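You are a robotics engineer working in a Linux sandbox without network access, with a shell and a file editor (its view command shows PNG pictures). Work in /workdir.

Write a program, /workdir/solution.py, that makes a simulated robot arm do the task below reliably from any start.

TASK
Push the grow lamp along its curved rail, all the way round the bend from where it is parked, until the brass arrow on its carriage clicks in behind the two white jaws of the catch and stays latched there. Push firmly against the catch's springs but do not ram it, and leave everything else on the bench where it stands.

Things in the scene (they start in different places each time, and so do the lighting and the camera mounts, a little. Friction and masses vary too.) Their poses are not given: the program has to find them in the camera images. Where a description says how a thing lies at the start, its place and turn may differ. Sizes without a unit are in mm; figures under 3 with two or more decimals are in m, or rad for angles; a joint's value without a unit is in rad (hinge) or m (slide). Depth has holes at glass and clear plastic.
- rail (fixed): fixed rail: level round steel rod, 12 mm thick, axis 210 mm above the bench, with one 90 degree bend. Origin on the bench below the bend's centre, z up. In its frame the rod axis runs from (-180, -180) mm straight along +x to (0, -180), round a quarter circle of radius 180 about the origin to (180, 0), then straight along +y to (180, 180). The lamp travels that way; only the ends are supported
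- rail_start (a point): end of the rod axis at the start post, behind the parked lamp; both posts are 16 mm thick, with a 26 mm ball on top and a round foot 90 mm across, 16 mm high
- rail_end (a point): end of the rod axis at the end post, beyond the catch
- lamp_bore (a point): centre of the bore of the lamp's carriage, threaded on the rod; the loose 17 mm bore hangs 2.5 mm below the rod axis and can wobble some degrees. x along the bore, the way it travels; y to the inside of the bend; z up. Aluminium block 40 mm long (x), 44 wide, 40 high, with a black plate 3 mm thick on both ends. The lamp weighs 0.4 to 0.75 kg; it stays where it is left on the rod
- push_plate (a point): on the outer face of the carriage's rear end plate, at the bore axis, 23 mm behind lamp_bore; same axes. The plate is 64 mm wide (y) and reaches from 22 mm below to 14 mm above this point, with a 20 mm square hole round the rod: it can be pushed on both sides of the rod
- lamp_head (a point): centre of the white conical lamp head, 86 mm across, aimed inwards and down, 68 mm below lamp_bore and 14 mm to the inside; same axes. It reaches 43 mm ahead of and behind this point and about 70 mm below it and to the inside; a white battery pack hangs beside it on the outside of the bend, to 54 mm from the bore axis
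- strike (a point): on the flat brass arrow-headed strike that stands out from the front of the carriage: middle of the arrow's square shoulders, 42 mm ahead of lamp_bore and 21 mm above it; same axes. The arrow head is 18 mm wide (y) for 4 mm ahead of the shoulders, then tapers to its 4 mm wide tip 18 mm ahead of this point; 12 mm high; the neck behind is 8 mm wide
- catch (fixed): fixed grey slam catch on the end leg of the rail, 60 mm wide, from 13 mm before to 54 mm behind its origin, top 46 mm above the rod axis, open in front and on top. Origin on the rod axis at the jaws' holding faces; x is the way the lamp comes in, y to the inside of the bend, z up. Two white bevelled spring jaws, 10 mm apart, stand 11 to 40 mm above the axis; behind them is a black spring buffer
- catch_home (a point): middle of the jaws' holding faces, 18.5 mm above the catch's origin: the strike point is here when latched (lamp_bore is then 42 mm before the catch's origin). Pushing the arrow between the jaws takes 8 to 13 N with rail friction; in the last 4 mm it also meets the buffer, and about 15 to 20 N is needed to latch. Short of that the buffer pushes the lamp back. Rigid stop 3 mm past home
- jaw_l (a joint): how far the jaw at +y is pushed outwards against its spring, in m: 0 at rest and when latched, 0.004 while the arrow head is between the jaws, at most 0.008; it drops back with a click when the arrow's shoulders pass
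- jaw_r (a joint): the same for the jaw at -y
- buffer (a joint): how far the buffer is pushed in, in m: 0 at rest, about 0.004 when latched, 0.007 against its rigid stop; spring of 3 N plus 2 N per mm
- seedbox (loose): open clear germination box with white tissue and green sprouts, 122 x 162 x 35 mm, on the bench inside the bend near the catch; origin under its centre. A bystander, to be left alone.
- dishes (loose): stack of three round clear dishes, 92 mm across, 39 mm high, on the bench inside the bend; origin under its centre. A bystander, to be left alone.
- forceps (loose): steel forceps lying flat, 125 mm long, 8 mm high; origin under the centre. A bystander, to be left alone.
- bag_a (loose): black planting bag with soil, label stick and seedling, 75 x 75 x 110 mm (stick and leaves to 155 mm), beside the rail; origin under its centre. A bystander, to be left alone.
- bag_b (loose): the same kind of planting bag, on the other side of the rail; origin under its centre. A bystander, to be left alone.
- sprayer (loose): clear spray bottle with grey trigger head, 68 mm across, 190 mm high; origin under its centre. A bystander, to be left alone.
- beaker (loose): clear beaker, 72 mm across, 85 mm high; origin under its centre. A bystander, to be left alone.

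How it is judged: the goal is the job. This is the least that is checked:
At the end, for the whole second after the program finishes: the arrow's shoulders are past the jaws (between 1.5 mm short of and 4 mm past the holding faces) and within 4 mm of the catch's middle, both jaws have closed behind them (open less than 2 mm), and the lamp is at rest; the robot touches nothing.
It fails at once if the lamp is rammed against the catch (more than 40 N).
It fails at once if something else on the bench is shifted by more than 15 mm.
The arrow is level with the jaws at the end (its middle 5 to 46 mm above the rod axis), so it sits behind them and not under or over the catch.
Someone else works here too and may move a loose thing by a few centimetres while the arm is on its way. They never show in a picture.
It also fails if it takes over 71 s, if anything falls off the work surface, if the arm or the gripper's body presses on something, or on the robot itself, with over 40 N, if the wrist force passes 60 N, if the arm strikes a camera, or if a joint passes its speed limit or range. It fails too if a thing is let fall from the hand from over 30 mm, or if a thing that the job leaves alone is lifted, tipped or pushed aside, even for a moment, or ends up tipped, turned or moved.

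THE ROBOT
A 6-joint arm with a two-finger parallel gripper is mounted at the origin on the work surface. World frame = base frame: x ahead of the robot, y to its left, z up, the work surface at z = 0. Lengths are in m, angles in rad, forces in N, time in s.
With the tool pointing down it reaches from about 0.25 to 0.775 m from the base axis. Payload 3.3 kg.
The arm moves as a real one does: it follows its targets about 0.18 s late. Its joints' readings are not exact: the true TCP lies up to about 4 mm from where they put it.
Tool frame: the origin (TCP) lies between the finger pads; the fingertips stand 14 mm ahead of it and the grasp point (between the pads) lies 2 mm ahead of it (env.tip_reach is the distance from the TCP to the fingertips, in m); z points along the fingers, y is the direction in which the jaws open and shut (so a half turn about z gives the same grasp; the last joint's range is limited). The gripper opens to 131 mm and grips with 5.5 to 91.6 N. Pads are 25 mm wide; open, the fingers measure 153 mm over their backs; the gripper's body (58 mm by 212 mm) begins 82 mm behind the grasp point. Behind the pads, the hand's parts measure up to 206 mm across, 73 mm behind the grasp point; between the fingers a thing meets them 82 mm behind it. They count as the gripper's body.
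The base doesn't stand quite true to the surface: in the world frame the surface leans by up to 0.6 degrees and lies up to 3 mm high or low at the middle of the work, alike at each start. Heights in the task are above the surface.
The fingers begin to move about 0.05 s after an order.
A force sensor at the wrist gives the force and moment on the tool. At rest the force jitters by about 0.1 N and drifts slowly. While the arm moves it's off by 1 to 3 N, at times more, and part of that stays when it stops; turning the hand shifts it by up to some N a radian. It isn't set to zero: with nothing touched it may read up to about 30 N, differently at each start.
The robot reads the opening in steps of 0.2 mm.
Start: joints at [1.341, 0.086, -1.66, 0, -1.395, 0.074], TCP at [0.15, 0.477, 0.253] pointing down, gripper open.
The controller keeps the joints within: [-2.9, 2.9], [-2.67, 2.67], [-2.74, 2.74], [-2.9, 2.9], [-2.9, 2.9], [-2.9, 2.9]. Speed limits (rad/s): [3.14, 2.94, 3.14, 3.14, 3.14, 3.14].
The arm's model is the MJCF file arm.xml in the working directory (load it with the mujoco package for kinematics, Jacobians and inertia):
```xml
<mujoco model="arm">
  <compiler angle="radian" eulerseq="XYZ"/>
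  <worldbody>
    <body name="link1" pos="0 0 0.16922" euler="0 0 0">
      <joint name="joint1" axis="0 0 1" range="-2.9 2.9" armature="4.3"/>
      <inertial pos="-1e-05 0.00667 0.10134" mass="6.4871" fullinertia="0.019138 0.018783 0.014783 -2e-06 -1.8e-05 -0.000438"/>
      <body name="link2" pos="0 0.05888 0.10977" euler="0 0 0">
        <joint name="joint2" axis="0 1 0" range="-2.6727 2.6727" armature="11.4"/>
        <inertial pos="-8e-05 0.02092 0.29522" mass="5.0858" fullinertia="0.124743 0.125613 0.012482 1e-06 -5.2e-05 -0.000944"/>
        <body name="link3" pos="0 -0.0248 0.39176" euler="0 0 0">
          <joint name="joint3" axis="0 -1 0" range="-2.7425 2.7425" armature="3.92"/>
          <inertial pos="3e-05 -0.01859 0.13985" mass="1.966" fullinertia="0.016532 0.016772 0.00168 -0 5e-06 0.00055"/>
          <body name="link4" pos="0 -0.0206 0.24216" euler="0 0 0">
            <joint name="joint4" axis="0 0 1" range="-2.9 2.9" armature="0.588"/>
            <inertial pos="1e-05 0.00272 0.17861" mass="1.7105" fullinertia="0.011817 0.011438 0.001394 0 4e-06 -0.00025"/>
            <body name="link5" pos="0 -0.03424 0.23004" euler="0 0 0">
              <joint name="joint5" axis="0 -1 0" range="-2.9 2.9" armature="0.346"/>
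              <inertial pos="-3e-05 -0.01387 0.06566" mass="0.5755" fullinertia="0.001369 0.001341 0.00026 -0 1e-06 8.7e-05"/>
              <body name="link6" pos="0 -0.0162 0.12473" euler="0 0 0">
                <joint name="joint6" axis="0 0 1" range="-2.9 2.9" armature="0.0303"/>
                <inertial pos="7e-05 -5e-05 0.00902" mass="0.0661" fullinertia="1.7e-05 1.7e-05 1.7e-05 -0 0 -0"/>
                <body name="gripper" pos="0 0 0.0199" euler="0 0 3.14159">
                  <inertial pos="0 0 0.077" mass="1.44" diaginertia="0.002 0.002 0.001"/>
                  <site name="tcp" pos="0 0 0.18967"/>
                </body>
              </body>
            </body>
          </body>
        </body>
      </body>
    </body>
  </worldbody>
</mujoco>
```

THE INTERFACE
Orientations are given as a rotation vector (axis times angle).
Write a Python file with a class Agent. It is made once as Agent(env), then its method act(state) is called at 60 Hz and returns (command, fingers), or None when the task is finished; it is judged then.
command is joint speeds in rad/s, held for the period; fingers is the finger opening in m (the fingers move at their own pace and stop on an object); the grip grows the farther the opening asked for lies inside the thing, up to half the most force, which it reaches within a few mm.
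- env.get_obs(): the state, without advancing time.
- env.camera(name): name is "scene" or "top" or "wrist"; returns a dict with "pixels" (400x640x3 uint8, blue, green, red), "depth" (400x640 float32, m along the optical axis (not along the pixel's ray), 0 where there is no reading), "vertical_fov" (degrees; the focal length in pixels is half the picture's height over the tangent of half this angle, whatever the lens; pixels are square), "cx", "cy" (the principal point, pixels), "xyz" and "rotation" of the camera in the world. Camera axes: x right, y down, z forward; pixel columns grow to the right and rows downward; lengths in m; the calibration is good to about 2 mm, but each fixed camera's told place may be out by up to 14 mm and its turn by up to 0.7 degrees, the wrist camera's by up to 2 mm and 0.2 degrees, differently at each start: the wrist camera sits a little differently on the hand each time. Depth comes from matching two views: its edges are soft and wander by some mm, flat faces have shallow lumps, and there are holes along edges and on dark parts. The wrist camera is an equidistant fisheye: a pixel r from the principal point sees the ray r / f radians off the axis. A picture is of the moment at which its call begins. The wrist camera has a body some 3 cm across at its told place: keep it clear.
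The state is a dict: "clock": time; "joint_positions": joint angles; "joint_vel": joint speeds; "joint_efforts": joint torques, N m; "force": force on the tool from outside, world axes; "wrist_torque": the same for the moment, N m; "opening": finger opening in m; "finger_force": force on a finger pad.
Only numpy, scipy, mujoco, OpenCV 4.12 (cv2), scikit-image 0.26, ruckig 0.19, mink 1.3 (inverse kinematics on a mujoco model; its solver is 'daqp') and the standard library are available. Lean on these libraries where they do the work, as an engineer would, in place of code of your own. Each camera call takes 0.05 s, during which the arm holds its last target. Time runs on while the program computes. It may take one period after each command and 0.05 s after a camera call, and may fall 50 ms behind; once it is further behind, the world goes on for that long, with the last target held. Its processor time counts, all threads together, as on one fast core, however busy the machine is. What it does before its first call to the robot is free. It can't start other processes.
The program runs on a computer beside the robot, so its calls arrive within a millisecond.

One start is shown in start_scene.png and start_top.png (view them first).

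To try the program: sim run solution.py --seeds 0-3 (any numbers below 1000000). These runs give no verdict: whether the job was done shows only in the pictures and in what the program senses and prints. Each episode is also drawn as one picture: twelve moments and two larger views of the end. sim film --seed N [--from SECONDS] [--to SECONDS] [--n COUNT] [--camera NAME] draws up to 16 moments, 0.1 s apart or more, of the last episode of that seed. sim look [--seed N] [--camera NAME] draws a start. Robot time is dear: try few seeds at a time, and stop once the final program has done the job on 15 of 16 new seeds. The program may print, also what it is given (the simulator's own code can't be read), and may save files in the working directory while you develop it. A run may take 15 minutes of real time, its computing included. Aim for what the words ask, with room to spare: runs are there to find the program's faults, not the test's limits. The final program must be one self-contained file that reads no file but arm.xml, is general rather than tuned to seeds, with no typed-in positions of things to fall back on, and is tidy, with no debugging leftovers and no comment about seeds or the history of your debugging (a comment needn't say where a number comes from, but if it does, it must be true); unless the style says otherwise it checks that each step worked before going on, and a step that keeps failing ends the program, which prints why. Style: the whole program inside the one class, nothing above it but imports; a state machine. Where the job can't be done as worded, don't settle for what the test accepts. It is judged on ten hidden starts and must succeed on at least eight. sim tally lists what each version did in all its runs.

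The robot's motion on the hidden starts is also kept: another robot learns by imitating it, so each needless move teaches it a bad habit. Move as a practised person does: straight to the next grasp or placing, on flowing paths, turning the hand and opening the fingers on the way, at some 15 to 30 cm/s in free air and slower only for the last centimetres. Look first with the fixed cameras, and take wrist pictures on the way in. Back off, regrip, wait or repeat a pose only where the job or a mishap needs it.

View /workdir/start_scene.png

View /workdir/start_top.png

```bash
cd /workdir; ls -la; cat arm.xml; sim --help; sim run --help; sim film --help; sim look --help; nproc
```

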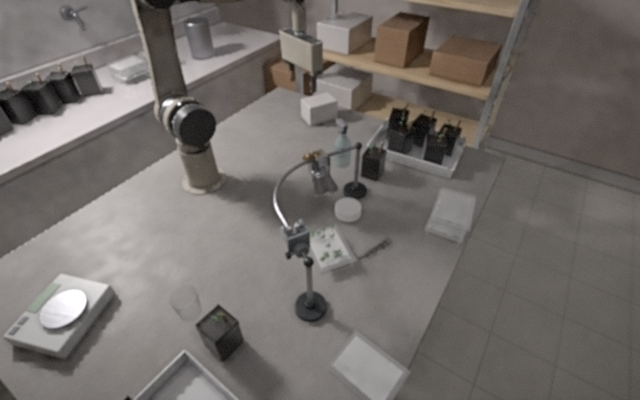

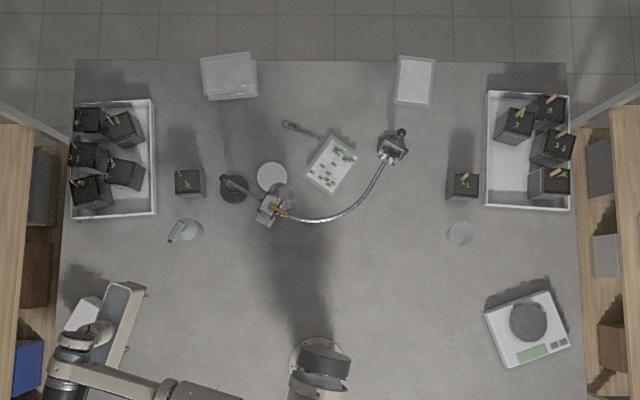

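```text
total 656
drwxr-xr-x  3 agent agent   4096 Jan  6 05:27 .
drwxr-xr-x 23 root  root    4096 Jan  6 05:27 ..
-rw-r--r--  1 agent agent   2087 Jan  1  1970 arm.xml
drwxr-xr-x  2 agent agent   4096 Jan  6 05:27 pics
-rw-r--r--  1 agent agent 316626 Jan  1  1970 start_scene.png
-rw-r--r--  1 agent agent 335299 Jan  1  1970 start_top.png
<mujoco model="arm">
  <compiler angle="radian" eulerseq="XYZ"/>
  <worldbody>
    <body name="link1" pos="0 0 0.16922" euler="0 0 0">
      <joint name="joint1" axis="0 0 1" range="-2.9 2.9" armature="4.3"/>
      <inertial pos="-1e-05 0.00667 0.10134" mass="6.4871" fullinertia="0.019138 0.018783 0.014783 -2e-06 -1.8e-05 -0.000438"/>
      <body name="link2" pos="0 0.05888 0.10977" euler="0 0 0">
        <joint name="joint2" axis="0 1 0" range="-2.6727 2.6727" armature="11.4"/>
        <inertial pos="-8e-05 0.02092 0.29522" mass="5.0858" fullinertia="0.124743 0.125613 0.012482 1e-06 -5.2e-05 -0.000944"/>
        <body name="link3" pos="0 -0.0248 0.39176" euler="0 0 0">
          <joint name="joint3" axis="0 -1 0" range="-2.7425 2.7425" armature="3.92"/>
          <inertial pos="3e-05 -0.01859 0.13985" mass="1.966" fullinertia="0.016532 0.016772 0.00168 -0 5e-06 0.00055"/>
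          <body name="link4" pos="0 -0.0206 0.24216" euler="0 0 0">
            <joint name="joint4" axis="0 0 1" range="-2.9 2.9" armature="0.588"/>
            <inertial pos="1e-05 0.00272 0.17861" mass="1.7105" fullinertia="0.011817 0.011438 0.001394 0 4e-06 -0.00025"/>
            <body name="link5" pos="0 -0.03424 0.23004" euler="0 0 0">
              <joint name="joint5" axis="0 -1 0" range="-2.9 2.9" armature="0.346"/>
              <inertial pos="-3e-05 -0.01387 0.06566" mass="0.5755" fullinertia="0.001369 0.001341 0.00026 -0 1e-06 8.7e-05"/>
              <body name="link6" pos="0 -0.0162 0.12473" euler="0 0 0">
                <joint name="joint6" axis="0 0 1" range="-2.9 2.9" armature="0.0303"/>
                <inertial pos="7e-05 -5e-05 0.00902" mass="0.0661" fullinertia="1.7e-05 1.7e-05 1.7e-05 -0 0 -0"/>
                <body name="gripper" pos="0 0 0.0199" euler="0 0 3.14159">
                  <inertial pos="0 0 0.077" mass="1.44" diaginertia="0.002 0.002 0.001"/>
                  <site name="tcp" pos="0 0 0.18967"/>
                </body>
              </body>
            </body>
          </body>
        </body>
      </body>
    </body>
  </worldbody>
</mujoco>usage: sim [-h] {run,look,film,tally} ...

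positional arguments:
  {run,look,film,tally}

options:
  -h, --help            show this help message and exit
usage: sim run [-h] [--seeds SEEDS] [--film] program

positional arguments:
  program

options:
  -h, --help     show this help message and exit
  --seeds SEEDS
  --film
usage: sim film [-h] [--seed SEED] [--from START] [--to STOP] [--n N]
                [--camera CAMERA]

options:
  -h, --help       show this help message and exit
  --seed SEED
  --from START
  --to STOP
  --n N
  --camera CAMERA
usage: sim look [-h] [--seed SEED] [--camera CAMERA]

options:
  -h, --help       show this help message and exit
  --seed SEED
  --camera CAMERA
4
```

```bash
cd /workdir; mkdir -p data; cat > cap.py <<'E'
import pickle, numpy as np, os
class Agent:
    def __init__(s, env):
        s.env=env
    def act(s, st):
        d={n:s.env.camera(n) for n in ("scene","top","wrist")}
        d['st']=st
        n=len(os.listdir('data'))
        pickle.dump(d,open('data/s%d.pkl'%n,'wb'))
        print(n, st, [a for a in dir(s.env) if a[0]!='_'], s.env.tip_reach)
        for k in ("scene","top","wrist"): print(k,{a:b for a,b in d[k].items() if a not in('pixels','depth')})
        return None
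E
sim run cap.py --seeds 0-5; ls data pics; sim tally
```

```text
seed 0: ran (1.45 s)
  peaks (forces smoothed over 0.04 s; joint_speed as a share of its limit): {'wrist_N': 0.02, 'joint_speed': 0.0}
  printed:
    1 {'clock': 0.0, 'joint_positions': array([ 1.34100084e+00,  8.64932769e-02, -1.66078622e+00,  1.16729017e-04,
           -1.39520263e+00,  7.39949474e-02]), 'joint_vel': array([ 0.00089586, -0.0004278 , -0.00157513, -0.00079253, -0.00149861,
            0.00017192]), 'joint_efforts': array([-7.79485328e-02, -2.20993882e+01,  2.30857755e+01, -1.04326577e+00,
            9.85979243e-03,  1.83311140e-02]), 'force': array([  9.3681149 ,  18.40424177, -30.85253892]), 'wrist_torque': array([ 0.46218964, -0.5642937 , -0.19521835]), 'finger_force': 0.0, 'opening': 0.13124000000000002} ['MotionError', 'camera', 'get_obs', 'tip_reach'] 0.014
    scene {'vertical_fov': 58.53972586401799, 'cx': 318.62441072012575, 'cy': 195.82104968641886, 'xyz': array([ 0.98794677, -0.63635906,  0.91578716]), 'rotation': array([-2.24593288, -0.70973282,  0.30599666])}
    top {'vertical_fov': 40.82103844263439, 'cx': 308.6355776629062, 'cy': 185.62571310311884, 'xyz': array([2.93170305e-01, 8.38746748e-04, 1.66500337e+00]), 'rotation': array([-2.12169406,  2.14961901, -0.17611325])}
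    wrist {'vertical_fov': 63.219942268111396, 'cx': 318.3250423309634, 'cy': 199.47905145581367, 'xyz': array([0.18314542, 0.54061409, 0.422845  ]), 'rotation': array([ 2.87143629, -0.43922105, -0.05307598])}
seed 1: ran (1.45 s)
  peaks (forces smoothed over 0.04 s; joint_speed as a share of its limit): {'wrist_N': 0.02, 'joint_speed': 0.0}
  printed:
    0 {'clock': 0.0, 'joint_positions': array([ 1.34100317e+00,  8.64954132e-02, -1.66078947e+00,  1.14408738e-04,
           -1.39520197e+00,  7.40011130e-02]), 'joint_vel': array([-0.00019018,  0.00033778, -0.00134349, -0.00020426,  0.00152351,
            0.00154226]), 'joint_efforts': array([ -0.06803146, -22.1593567 ,  23.10840974,  -1.03647427,
             0.060395  ,   0.04262524]), 'force': array([  2.85085407, -17.26101531,  -7.94807409]), 'wrist_torque': array([-0.18697511,  0.06604926, -0.1958403 ]), 'finger_force': 0.0, 'opening': 0.13124000000000002} ['MotionError', 'camera', 'get_obs', 'tip_reach'] 0.014
    scene {'vertical_fov': 58.53972586401799, 'cx': 318.62441072012575, 'cy': 195.82104968641886, 'xyz': array([ 0.99397297, -0.65538246,  0.86969833]), 'rotation': array([-2.21309958, -0.69326694,  0.30119693])}
    top {'vertical_fov': 40.82103844263439, 'cx': 308.6355776629062, 'cy': 185.62571310311884, 'xyz': array([0.26584329, 0.01441397, 1.67986215]), 'rotation': array([-2.10530318,  2.14928973, -0.17181232])}
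    wrist {'vertical_fov': 63.219942268111396, 'cx': 318.3250423309634, 'cy': 199.47905145581367, 'xyz': array([0.18314759, 0.54061317, 0.42284423]), 'rotation': array([ 2.87143629, -0.43922105, -0.05307598])}
seed 2: ran (1.45 s)
  peaks (forces smoothed over 0.04 s; joint_speed as a share of its limit): {'wrist_N': 0.02, 'joint_speed': 0.0}
  printed:
    3 {'clock': 0.0, 'joint_positions': array([ 1.34100630e+00,  8.64954930e-02, -1.66078797e+00,  1.16511643e-04,
           -1.39520451e+00,  7.40029832e-02]), 'joint_vel': array([-0.00038603, -0.00064276,  0.00099633,  0.00042774,  0.00076253,
           -0.00098288]), 'joint_efforts': array([-7.77842461e-02, -2.21996682e+01,  2.30839884e+01, -1.04417745e+00,
            1.40094111e-02, -3.29036454e-02]), 'force': array([ -0.69686499,  -6.81125432, -26.40115903]), 'wrist_torque': array([ 0.2122563 ,  0.36761701, -0.09897736]), 'finger_force': 0.0, 'opening': 0.13124000000000002} ['MotionError', 'camera', 'get_obs', 'tip_reach'] 0.014
    scene {'vertical_fov': 58.53972586401799, 'cx': 318.62441072012575, 'cy': 195.82104968641886, 'xyz': array([ 1.00458158, -0.62373048,  0.89355669]), 'rotation': array([-2.25143589, -0.71001146,  0.32500143])}
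    top {'vertical_fov': 40.82103844263439, 'cx': 308.6355776629062, 'cy': 185.62571310311884, 'xyz': array([0.2843562 , 0.0275269 , 1.69403329]), 'rotation': array([-2.15468163,  2.12311026, -0.20241173])}
    wrist {'vertical_fov': 63.219942268111396, 'cx': 318.3250423309634, 'cy': 199.47905145581367, 'xyz': array([0.18315161, 0.54061394, 0.4228438 ]), 'rotation': array([ 2.87143629, -0.43922105, -0.05307598])}
seed 3: ran (1.45 s)
  peaks (forces smoothed over 0.04 s; joint_speed as a share of its limit): {'wrist_N': 0.02, 'joint_speed': 0.0}
  printed:
    2 {'clock': 0.0, 'joint_positions': array([ 1.34100404e+00,  8.64950736e-02, -1.66079030e+00,  1.16246738e-04,
           -1.39519883e+00,  7.39998848e-02]), 'joint_vel': array([-0.00064467,  0.00084562,  0.00016949,  0.00074037, -0.00049934,
           -0.00061407]), 'joint_efforts': array([-1.16060122e-01, -2.22673955e+01,  2.30736856e+01, -9.92871025e-01,
            3.55896903e-02, -6.51976391e-03]), 'force': array([ 8.60047325, -0.20543663,  0.4694579 ]), 'wrist_torque': array([-0.00707804, -0.1101491 , -0.05735926]), 'finger_force': 0.0, 'opening': 0.13124000000000002} ['MotionError', 'camera', 'get_obs', 'tip_reach'] 0.014
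    scene {'vertical_fov': 58.53972586401799, 'cx': 318.62441072012575, 'cy': 195.82104968641886, 'xyz': array([ 1.0064176 , -0.63736662,  0.89538577]), 'rotation': array([-2.24987119, -0.72237735,  0.31551739])}
    top {'vertical_fov': 40.82103844263439, 'cx': 308.6355776629062, 'cy': 185.62571310311884, 'xyz': array([0.296451  , 0.01122763, 1.69317708]), 'rotation': array([-2.17022326,  2.11986298, -0.15404986])}
    wrist {'vertical_fov': 63.219942268111396, 'cx': 318.3250423309634, 'cy': 199.47905145581367, 'xyz': array([0.18314709, 0.54061354, 0.42284447]), 'rotation': array([ 2.87143629, -0.43922105, -0.05307598])}
seed 4: ran (1.45 s)
  peaks (forces smoothed over 0.04 s; joint_speed as a share of its limit): {'wrist_N': 0.02, 'joint_speed': 0.0}
  printed:
    5 {'clock': 0.0, 'joint_positions': array([ 1.34100372e+00,  8.64955113e-02, -1.66078863e+00,  1.18115839e-04,
           -1.39520148e+00,  7.39997259e-02]), 'joint_vel': array([-6.11276429e-05,  4.32829673e-04, -4.49092429e-04, -8.39921045e-04,
           -9.13956063e-04,  5.45501546e-04]), 'joint_efforts': array([ -0.08575968, -22.23515102,  23.07348079,  -1.026042  ,
            -0.02688898,  -0.02498697]), 'force': array([-21.21087825,  -1.61861099,  -6.50531113]), 'wrist_torque': array([ 0.02243302,  0.66859215, -0.22336513]), 'finger_force': 0.0, 'opening': 0.13124000000000002} ['MotionError', 'camera', 'get_obs', 'tip_reach'] 0.014
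    scene {'vertical_fov': 58.53972586401799, 'cx': 318.62441072012575, 'cy': 195.82104968641886, 'xyz': array([ 1.00316635, -0.61471613,  0.90191748]), 'rotation': array([-2.22370953, -0.7252581 ,  0.33928571])}
    top {'vertical_fov': 40.82103844263439, 'cx': 308.6355776629062, 'cy': 185.62571310311884, 'xyz': array([2.68539322e-01, 1.49716075e-04, 1.67972454e+00]), 'rotation': array([-2.13177561,  2.1201187 , -0.1700114 ])}
    wrist {'vertical_fov': 63.219942268111396, 'cx': 318.3250423309634, 'cy': 199.47905145581367, 'xyz': array([0.18314725, 0.54061278, 0.42284414]), 'rotation': array([ 2.87143629, -0.43922105, -0.05307598])}
seed 5: ran (1.45 s)
  peaks (forces smoothed over 0.04 s; joint_speed as a share of its limit): {'wrist_N': 0.02, 'joint_speed': 0.0}
  printed:
    4 {'clock': 0.0, 'joint_positions': array([ 1.34100422e+00,  8.64930397e-02, -1.66078923e+00,  1.12691968e-04,
           -1.39520104e+00,  7.39967969e-02]), 'joint_vel': array([ 0.00053727,  0.00171841, -0.00076805, -0.00154063,  0.00029494,
            0.00014723]), 'joint_efforts': array([-8.12361607e-02, -2.23189676e+01,  2.30276753e+01, -1.00496389e+00,
           -3.91631271e-02,  2.13293562e-02]), 'force': array([  4.37735653, -21.70741796,  -4.18449115]), 'wrist_torque': array([-1.29929567, -0.4344101 ,  0.88419482]), 'finger_force': 0.0, 'opening': 0.13124000000000002} ['MotionError', 'camera', 'get_obs', 'tip_reach'] 0.014
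    scene {'vertical_fov': 58.53972586401799, 'cx': 318.62441072012575, 'cy': 195.82104968641886, 'xyz': array([ 0.99800941, -0.64348652,  0.89827418]), 'rotation': array([-2.2358888 , -0.7142707 ,  0.29846084])}
    top {'vertical_fov': 40.82103844263439, 'cx': 308.6355776629062, 'cy': 185.62571310311884, 'xyz': array([0.27990037, 0.02365786, 1.66971887]), 'rotation': array([-2.1197826 ,  2.1637286 , -0.18854723])}
    wrist {'vertical_fov': 63.219942268111396, 'cx': 318.3250423309634, 'cy': 199.47905145581367, 'xyz': array([0.18315022, 0.54061446, 0.42284427]), 'rotation': array([ 2.87143629, -0.43922105, -0.05307598])}
6 run
data:
s0.pkl
s1.pkl
s2.pkl
s3.pkl
s4.pkl
s5.pkl

pics:
version 1, cap.py: 6 runs, on seeds 0-5; peak wrist force 0 N, highest fall 0 mm, largest shift of a thing to be left alone 0 mm
The program as it stands hasn't run.
```

```bash
cd /workdir; cat > v.py <<'E'
import pickle,numpy as np,cv2
from scipy.spatial.transform import Rotation as R
def cloud(c,fish=False):
    h,w=c['depth'].shape; f=h/2/np.tan(np.radians(c['vertical_fov'])/2)
    u,v=np.meshgrid((np.arange(w)-c['cx'])/f,(np.arange(h)-c['cy'])/f)
    if fish:
        r=np.hypot(u,v)+1e-9; k=np.tan(r)/r; u=u*k; v=v*k
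    P=np.dstack([u,v,np.ones_like(u)])*c['depth'][...,None]
    return P@R.from_rotvec(c['rotation']).as_matrix().T+c['xyz']
def hm(c,fish=False,lo=-.02,hi=.3):
    P=cloud(c,fish); im=cv2.applyColorMap(np.clip((P[...,2]-lo)/(hi-lo)*255,0,255).astype('u1'),cv2.COLORMAP_TURBO); im[c['depth']==0]=0; return im
if __name__=='__main__':
    rows=[]
    for i in range(6):
        d=pickle.load(open(f'data/s{i}.pkl','rb'))
        a=[d['top']['pixels'][60:290,150:480],hm(d['top'])[60:290,150:480],d['scene']['pixels'][110:340,170:500],hm(d['scene'])[110:340,170:500]]
        rows.append(np.hstack(a))
    cv2.imwrite('a.png',cv2.resize(np.vstack(rows[:3]),None,fx=1.5,fy=1.5));cv2.imwrite('b.png',cv2.resize(np.vstack(rows[3:]),None,fx=1.5,fy=1.5))
    cv2.imwrite('c.png',np.hstack([d['wrist']['pixels'],hm(d['wrist'],True)]))
E
python3 v.py
```

View /workdir/a.png

View /workdir/b.png

View /workdir/c.png

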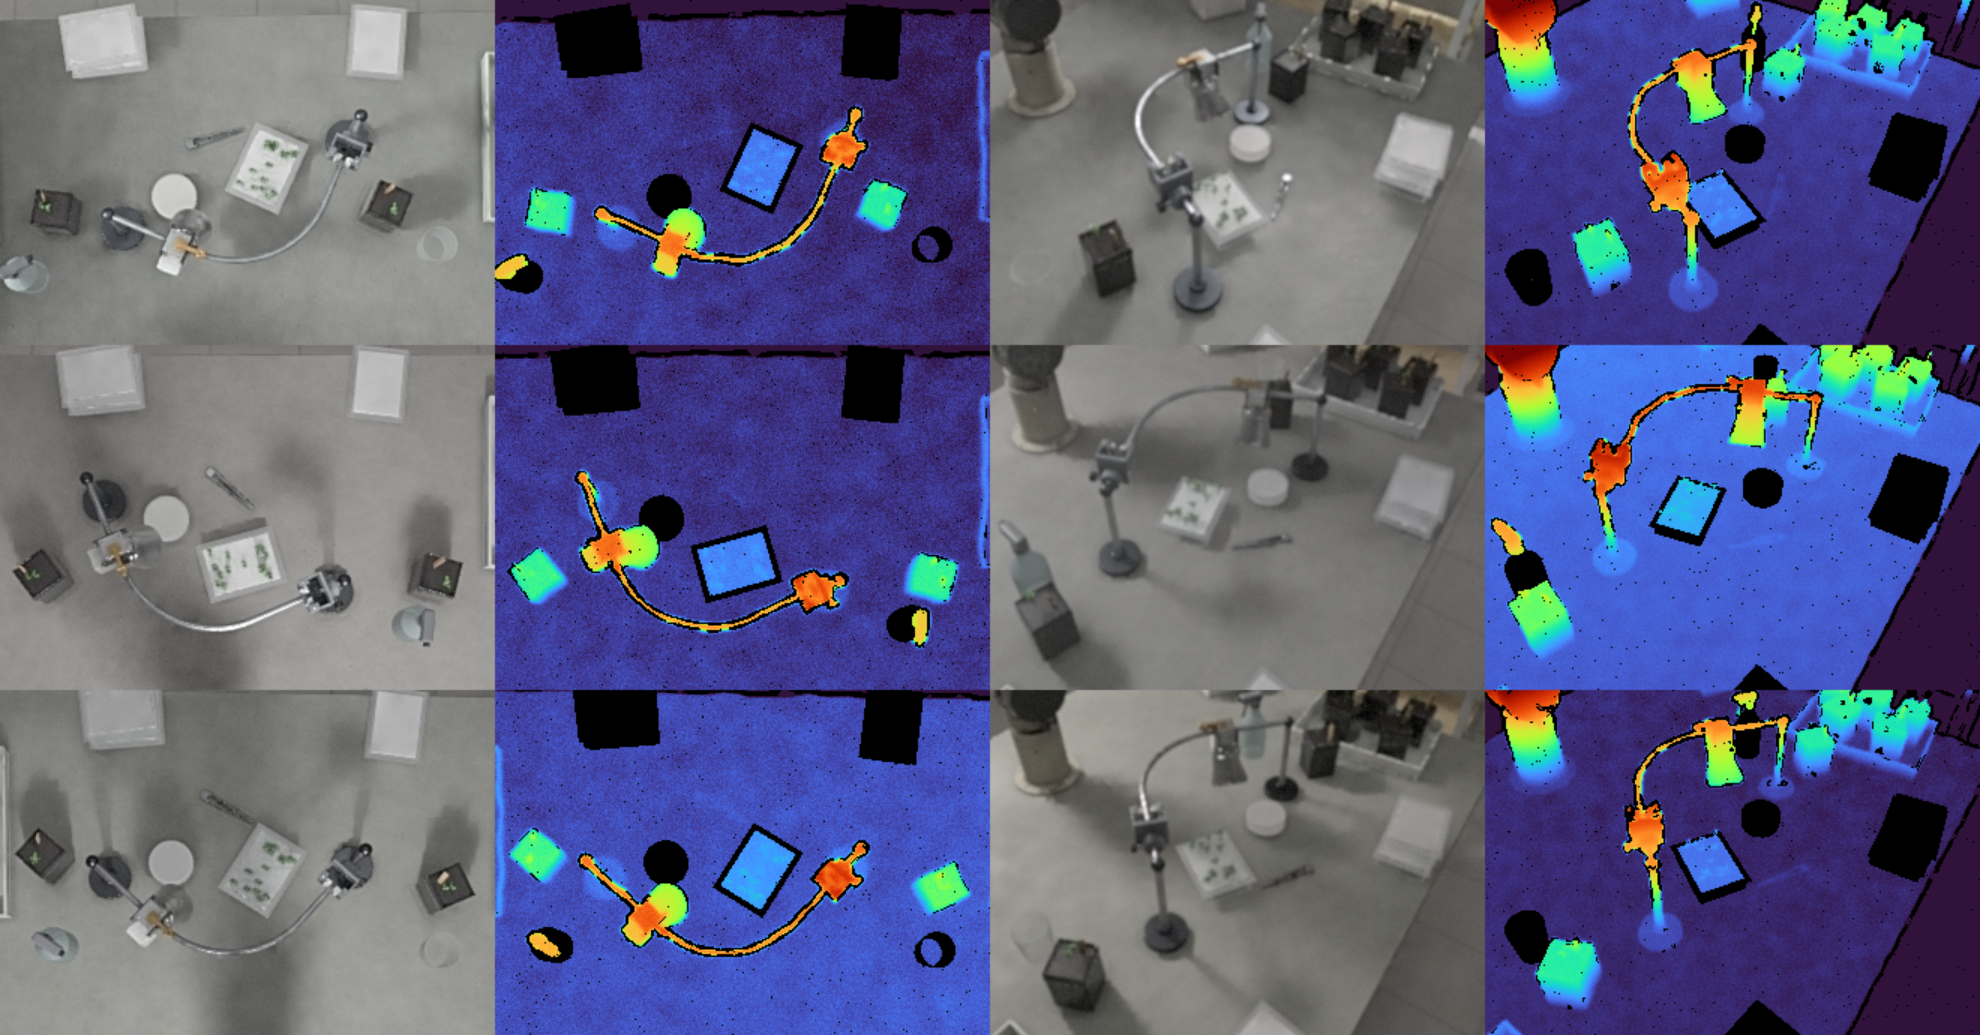

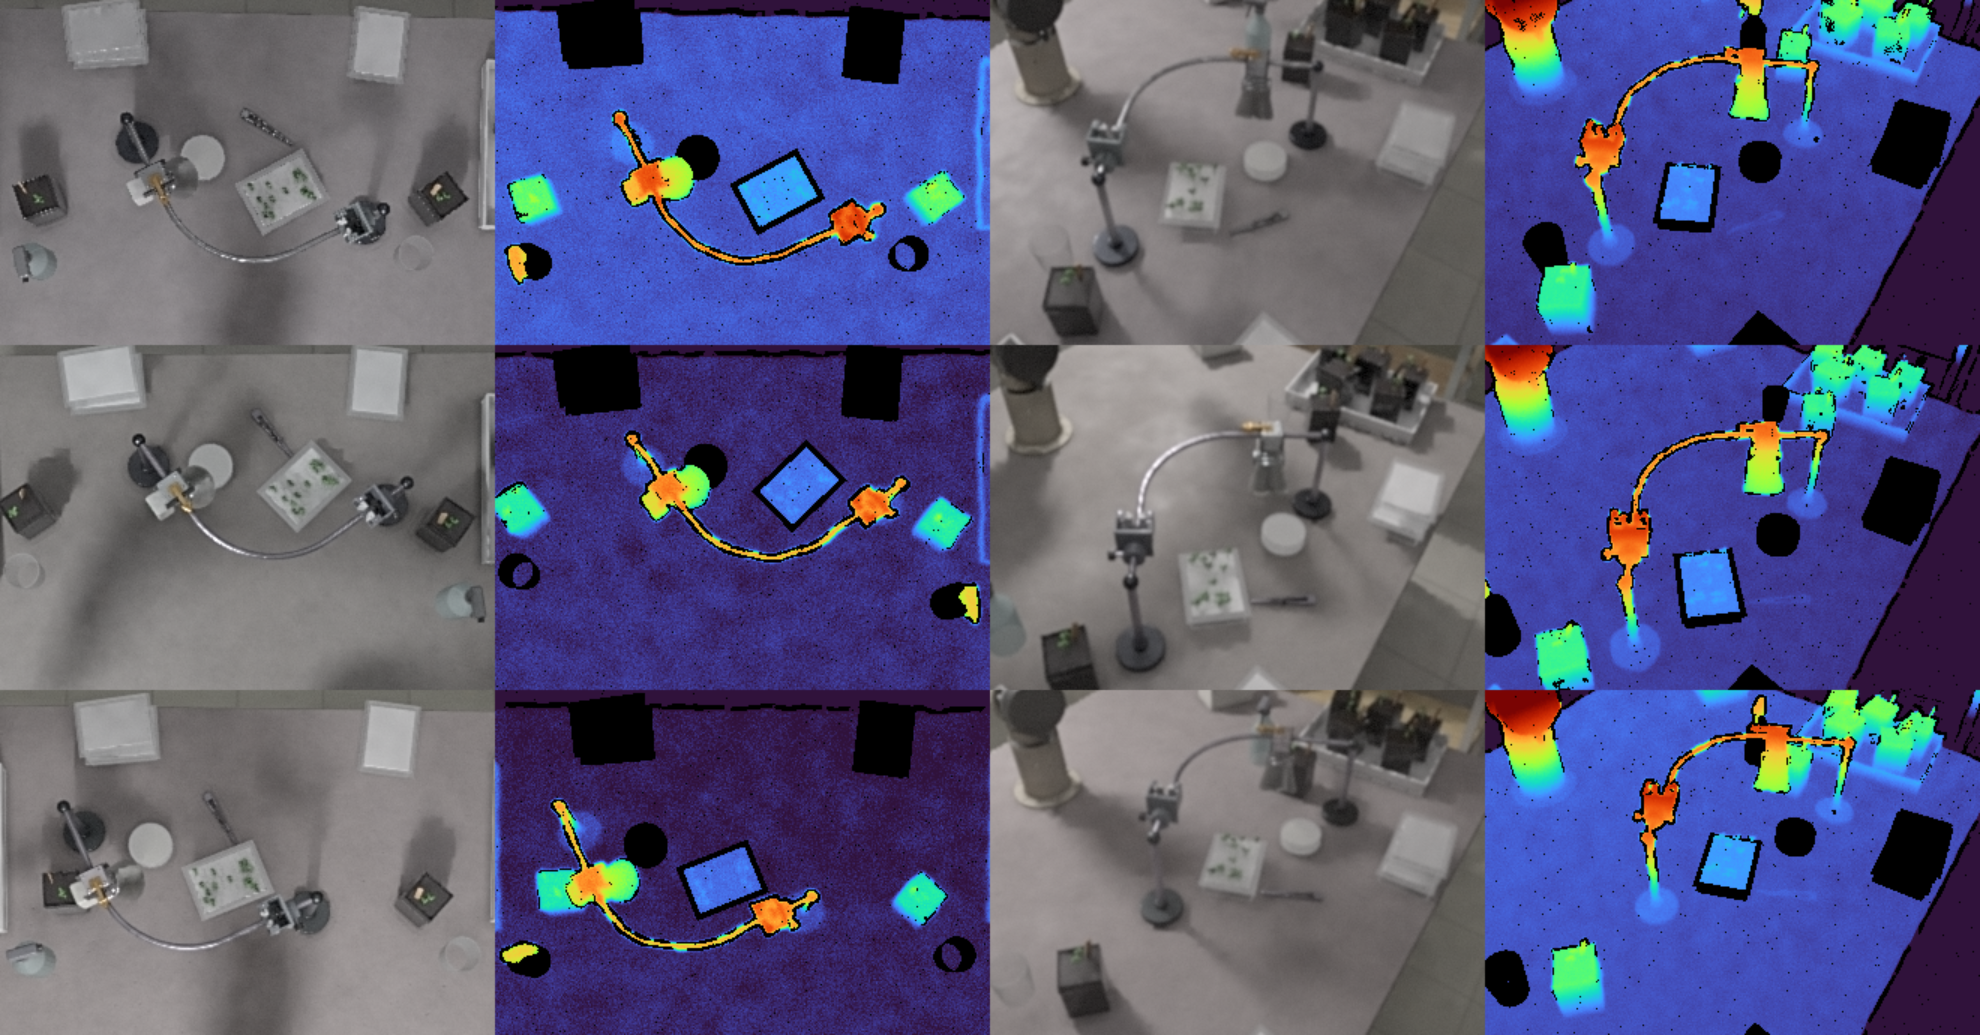

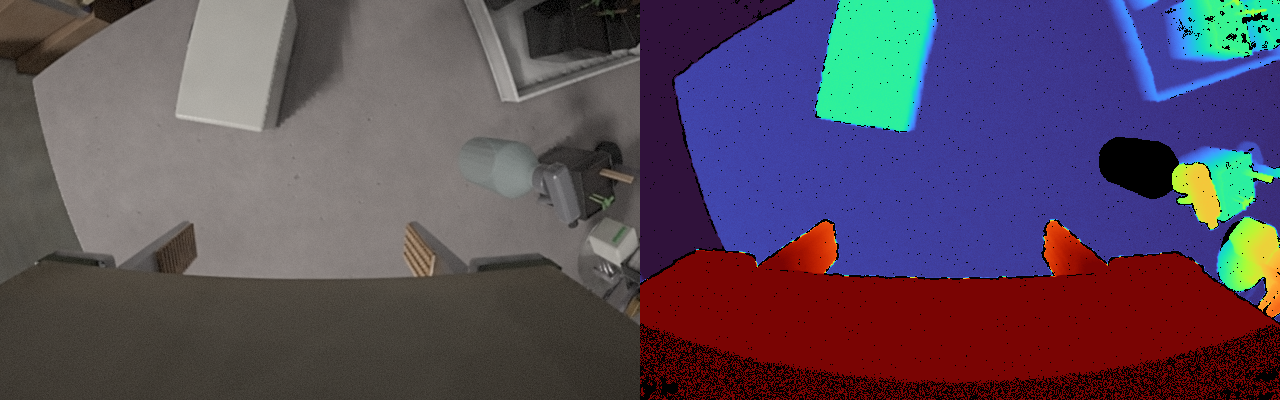

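```bash
cd /workdir; cat > solution.py <<'E'
import cv2
import mujoco
import numpy as np
from ruckig import InputParameter, OutputParameter, Ruckig
from scipy.optimize import least_squares
from scipy.spatial.transform import Rotation


class Agent:
    """Pushes the grow lamp round its rail into the catch, with the fingers astride the rod.

    Places on the rail are given by s, the length along the rod from the start post.
    The rail's pose is (x, y, z of the rod axis, yaw). The hand's reference is the
    pushing pose for a carriage at s plus a sideways offset and a lift; s, offset
    and lift each have their own jerk-limited profile, so the moves overlap and flow.
    """

    DT = 1 / 60

    # Rail, lamp and catch.
    LEG = 0.18
    RADIUS = 0.18
    BEND_END = LEG + RADIUS * np.pi / 2
    LENGTH = BEND_END + LEG
    ROD_HEIGHT = 0.21
    ROD_RADIUS = 0.006
    PLATE_BEHIND_BORE = 0.023
    BORE_BEFORE_CATCH = 0.042
    CATCH_MIDDLE = 0.0205

    # Hand.
    FINGER_HALF_WIDTH = 0.0125
    STRADDLE = 0.032
    TIP_BELOW_ROD = 0.012
    CLEAR_LIFT = 0.075
    JOINT_MARGIN = 0.04
    MAX_JOINT_SPEED = 2.4

    def __init__(self, env):
        self.env = env
        self.model = mujoco.MjModel.from_xml_path("arm.xml")
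        self.data = mujoco.MjData(self.model)
        self.rays = {}

    # ------------------------------------------------------------------ rail geometry

    def rail_point(self, rail, s):
        """World xy of the rod axis at s, and the heading of travel there."""
        turn = np.clip((s - self.LEG) / self.RADIUS, 0, np.pi / 2)
        straight = s - self.LEG - turn * self.RADIUS
        heading = rail[3] + turn
        c, n = np.cos(heading), np.sin(heading)
        xy = np.stack([self.RADIUS * n + straight * c, -self.RADIUS * c + straight * n], -1)
        return rail[:2] + xy, heading

    def rail_coordinates(self, rail, points):
        """Each point's place along the rod, offset to the inside of the bend, and height over the axis."""
        c, n = np.cos(rail[3]), np.sin(rail[3])
        dx, dy = points[:, 0] - rail[0], points[:, 1] - rail[1]
        x, y = c * dx + n * dy, c * dy - n * dx
        turn = np.clip(np.arctan2(x + y, x - y) + np.pi / 4, 0, np.pi / 2)
        c, n = np.cos(turn), np.sin(turn)
        along = self.LEG + self.RADIUS * turn + x * c + y * n
        return along, self.RADIUS - x * n + y * c, points[:, 2] - rail[2]

    # ------------------------------------------------------------------ perception

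    def cloud(self, name, stride=1):
        """Takes a picture; returns its depth readings as world points, and the camera's place."""
        picture = self.env.camera(name)
        depth = picture["depth"][::stride, ::stride]
        if (name, stride) not in self.rays:
            rows, columns = picture["depth"].shape
            focal = rows / 2 / np.tan(np.radians(picture["vertical_fov"]) / 2)
            u, v = np.meshgrid((np.arange(0, columns, stride) - picture["cx"]) / focal,
                               (np.arange(0, rows, stride) - picture["cy"]) / focal)
            if name == "wrist":
                angle = np.maximum(np.hypot(u, v), 1e-9)
                u, v = u * np.tan(angle) / angle, v * np.tan(angle) / angle
            self.rays[name, stride] = np.dstack([u, v, np.ones_like(u)]).astype(np.float32)
        seen = depth > 0
        local = self.rays[name, stride][seen] * depth[seen, None]
        turn = Rotation.from_rotvec(picture["rotation"]).as_matrix()
        return local @ turn.T + picture["xyz"], np.asarray(picture["xyz"])

    @staticmethod
    def levelled(points, eye):
        """Turns and shifts a fixed camera's points so that the bench lies at z = 0."""
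        sample = points[::23]
        plane = np.zeros(3)
        design = np.c_[sample[:, :2], np.ones(len(sample))]
        for band in (0.045, 0.02, 0.008):
            near = np.abs(sample[:, 2] - design @ plane) < band
            plane = np.linalg.lstsq(design[near], sample[near, 2], rcond=None)[0]
        turn = Rotation.from_rotvec([-plane[1], plane[0], 0]).as_matrix()
        points = (points - eye) @ turn.T + eye
        points[:, 2] -= np.median(points[::23][near, 2])
        return points

    def search_rail(self, points):
        """Coarse rail pose: the best match of its outline to a plan view of the points at rod height."""
        cell, reach, half = 0.01, 0.9, 30
        level = np.abs(points[:, 2] - self.ROD_HEIGHT - 0.01) < 0.04
        xy = points[level & (np.abs(points[:, :2]).max(1) < reach), :2]
        plan = np.zeros((int(2 * reach / cell) + 1,) * 2, np.float32)
        plan[tuple(np.rint((xy + reach) / cell).astype(int).T)] = 1
        best = (-np.inf, None)
        for yaw in np.radians(np.arange(-180, 180, 4)):
            axis, _ = self.rail_point(np.array([0, 0, 0, yaw]), np.linspace(0, self.LENGTH, 130))
            outline = np.zeros((2 * half + 1,) * 2, np.float32)
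            np.add.at(outline, tuple(np.rint(axis / cell + half).astype(int).T), 1 / len(axis))
            template = outline - cv2.blur(outline, (7, 7))
            _, score, _, (j, i) = cv2.minMaxLoc(cv2.matchTemplate(plan, template, cv2.TM_CCORR))
            if score > best[0]:
                x, y = (np.array([i, j]) + half) * cell - reach
                best = (score, np.array([x, y, self.ROD_HEIGHT, yaw]))
        return best[1]
E
cat > t.py <<'E'
import pickle,numpy as np,time,cv2
from solution import Agent
class E:
    tip_reach=.014
    def camera(s,n): return s.d[n]
e=E(); a=Agent(e); rows=[]
def plan(a,rail,P,sc=2000):
    s,d,h=a.rail_coordinates(rail,P); k=(s>-.03)&(s<.68)&(abs(d)<.06)&(h>-.06)&(h<.06)
    im=np.zeros((480,1430,3),'u1'); col=cv2.applyColorMap(((h[k]+.06)/.12*255).astype('u1')[:,None],cv2.COLORMAP_TURBO)[:,0]
    for s_,d_,h_,c in zip(s[k],d[k],h[k],col):
        cv2.circle(im,(int((s_+.03)*sc),int(120-d_*sc)),2,c.tolist(),-1); cv2.circle(im,(int((s_+.03)*sc),int(360-h_*sc)),1,c.tolist(),-1)
    im[[120,360]]=255
    for x in np.arange(0,.68,.05): im[::4,int((x+.03)*sc)]=200
    return im
if __name__=='__main__':
  for i in range(6):
    e.d=pickle.load(open(f'data/s{i}.pkl','rb'))
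    for n in('top','scene'):
        t=time.process_time();P=a.levelled(*a.cloud(n)); r=a.search_rail(P)
        from scipy.optimize import least_squares
        s,d,h=a.rail_coordinates(r,P); Q=P[(s>0)&(s<a.LENGTH)&(abs(d)<.02)&(abs(h)<.015)]
        f=least_squares(lambda p:a.rail_coordinates(np.array([p[0],p[1],.21,p[2]]),Q)[1],r[[0,1,3]],loss='cauchy',f_scale=.004).x
        r=np.array([f[0],f[1],.21,f[2]])
        p0,h0=a.rail_point(r,.07);p1,h1=a.rail_point(r,.5)
        print(i,n,r.round(4),np.degrees(r[3]).round(2),'rel',np.degrees([h0-np.arctan2(p0[1],p0[0]),h1-np.arctan2(p1[1],p1[0])]).round(),'rmin',np.linalg.norm(a.rail_point(r,np.linspace(0,.6))[0],axis=1).min().round(3),round(time.process_time()-t,3))
        if n=='top': rows.append(plan(a,r,P))
  cv2.imwrite('a.png',np.vstack(rows[:4]))
E
python3 t.py
```

View /workdir/a.png

```text
0 top [ 0.5801  0.0146  0.21   -1.9996] -114.57 rel [-137.   -8.] rmin 0.4 0.217
0 scene [ 0.5836  0.0028  0.21   -2.0187] -115.66 rel [-137.   -8.] rmin 0.404 0.211
1 top [ 0.5556  0.0403  0.21   -2.754 ] -157.79 rel [-181.  -59.] rmin 0.377 0.194
1 scene [ 0.5423  0.0382  0.21   -2.787 ] -159.68 rel [-182.  -61.] rmin 0.364 0.221
2 top [ 0.5672  0.044   0.21   -2.273 ] -130.23 rel [-156.  -26.] rmin 0.389 0.205
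2 scene [ 0.5527  0.0503  0.21   -2.3084] -132.26 rel [-159.  -29.] rmin 0.375 0.207
3 top [ 0.5894 -0.0281  0.21   -2.6899] -154.12 rel [-171.  -47.] rmin 0.41 0.208
3 scene [ 0.5754 -0.0258  0.21   -2.6658] -152.74 rel [-170.  -45.] rmin 0.396 0.21
4 top [0.5799 0.3111 0.21   0.623 ] 35.7 rel [26. 93.] rmin 0.542 0.207
4 scene [ 0.3798 -0.3179  0.21    0.3487] 19.98 rel [ 77. 132.] rmin 0.518 0.206
5 top [ 0.592   0.1117  0.21   -2.7049] -154.98 rel [-183.  -65.] rmin 0.422 0.196
5 scene [ 0.5826  0.1071  0.21   -2.6448] -151.54 rel [-180.  -60.] rmin 0.412 0.195
```

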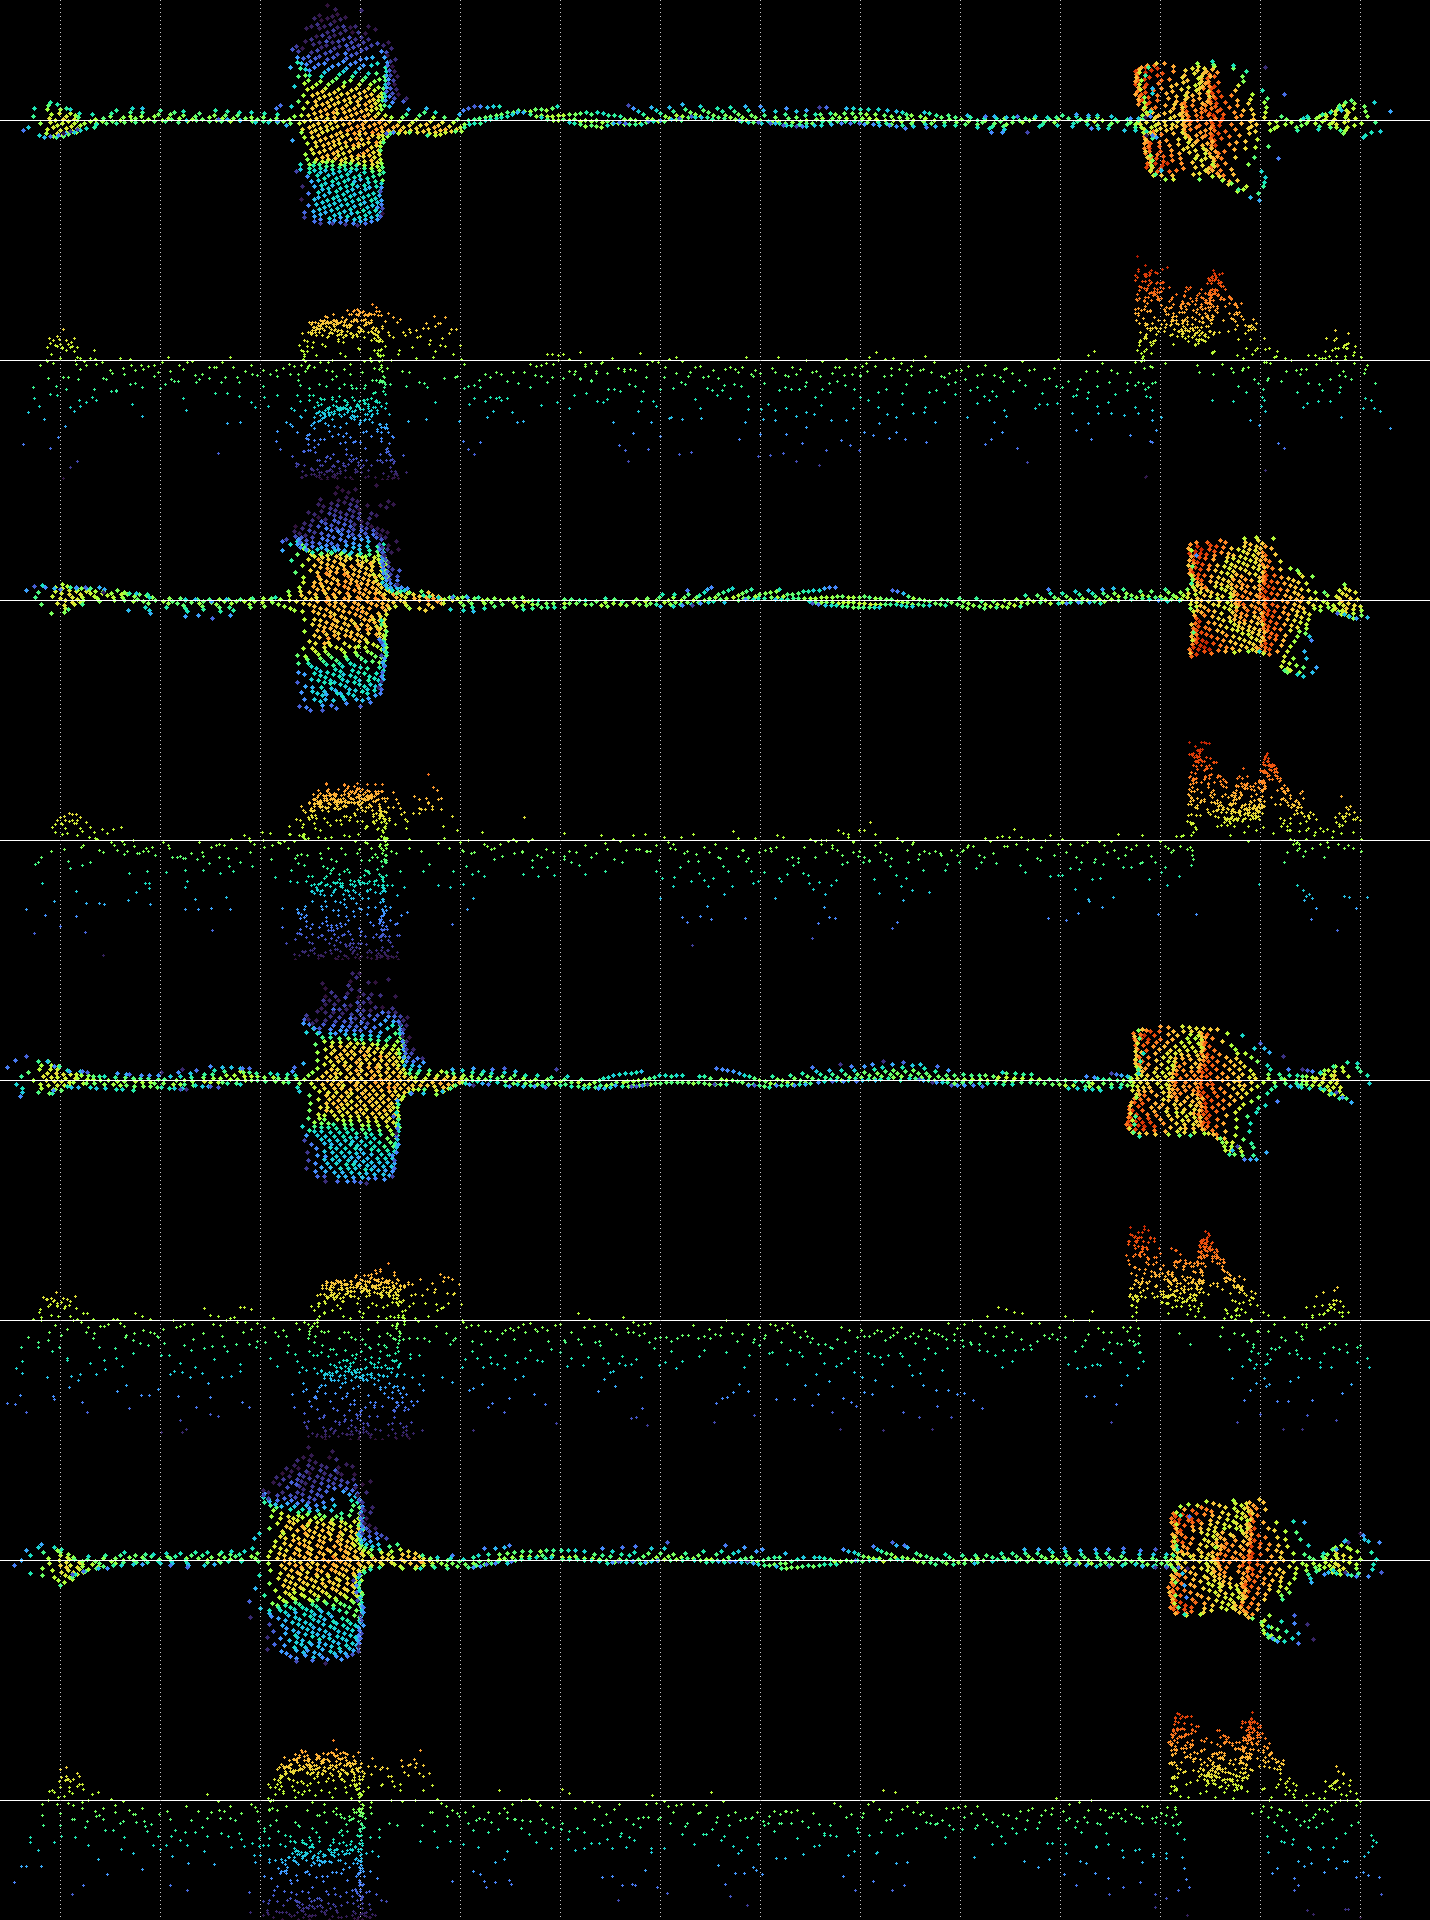

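```bash
cd /workdir; cat > t2.py <<'E'
from t import *
ims=[]
for i in (4,3):
  e.d=pickle.load(open(f'data/s{i}.pkl','rb'))
  for n in('top','scene'):
    P=a.levelled(*a.cloud(n)); cell,reach=.01,.9
    level = np.abs(P[:, 2] - .22) < 0.04
    xy = P[level & (np.abs(P[:, :2]).max(1) < reach), :2]
    plan = np.zeros((int(2 * reach / cell) + 1,) * 2, np.uint8)
    plan[tuple(np.rint((xy + reach) / cell).astype(int).T)] = 255
    r=a.search_rail(P);print(r); ax,_=a.rail_point(r,np.linspace(0,.64,100)); im=np.dstack([plan]*3); im[tuple(np.rint((ax + reach) / cell).astype(int).T)+(0,)]=128
    ims.append(im)
cv2.imwrite('a.png',cv2.resize(np.hstack(ims),None,fx=2.5,fy=2.5,interpolation=0))
E
python3 t2.py
```

View /workdir/a.png

```text
[0.56       0.29       0.21       0.55850536]
[ 0.36       -0.27        0.21        0.34906585]
[ 0.59       -0.03        0.21       -2.65290046]
[ 0.57       -0.03        0.21       -2.65290046]
```

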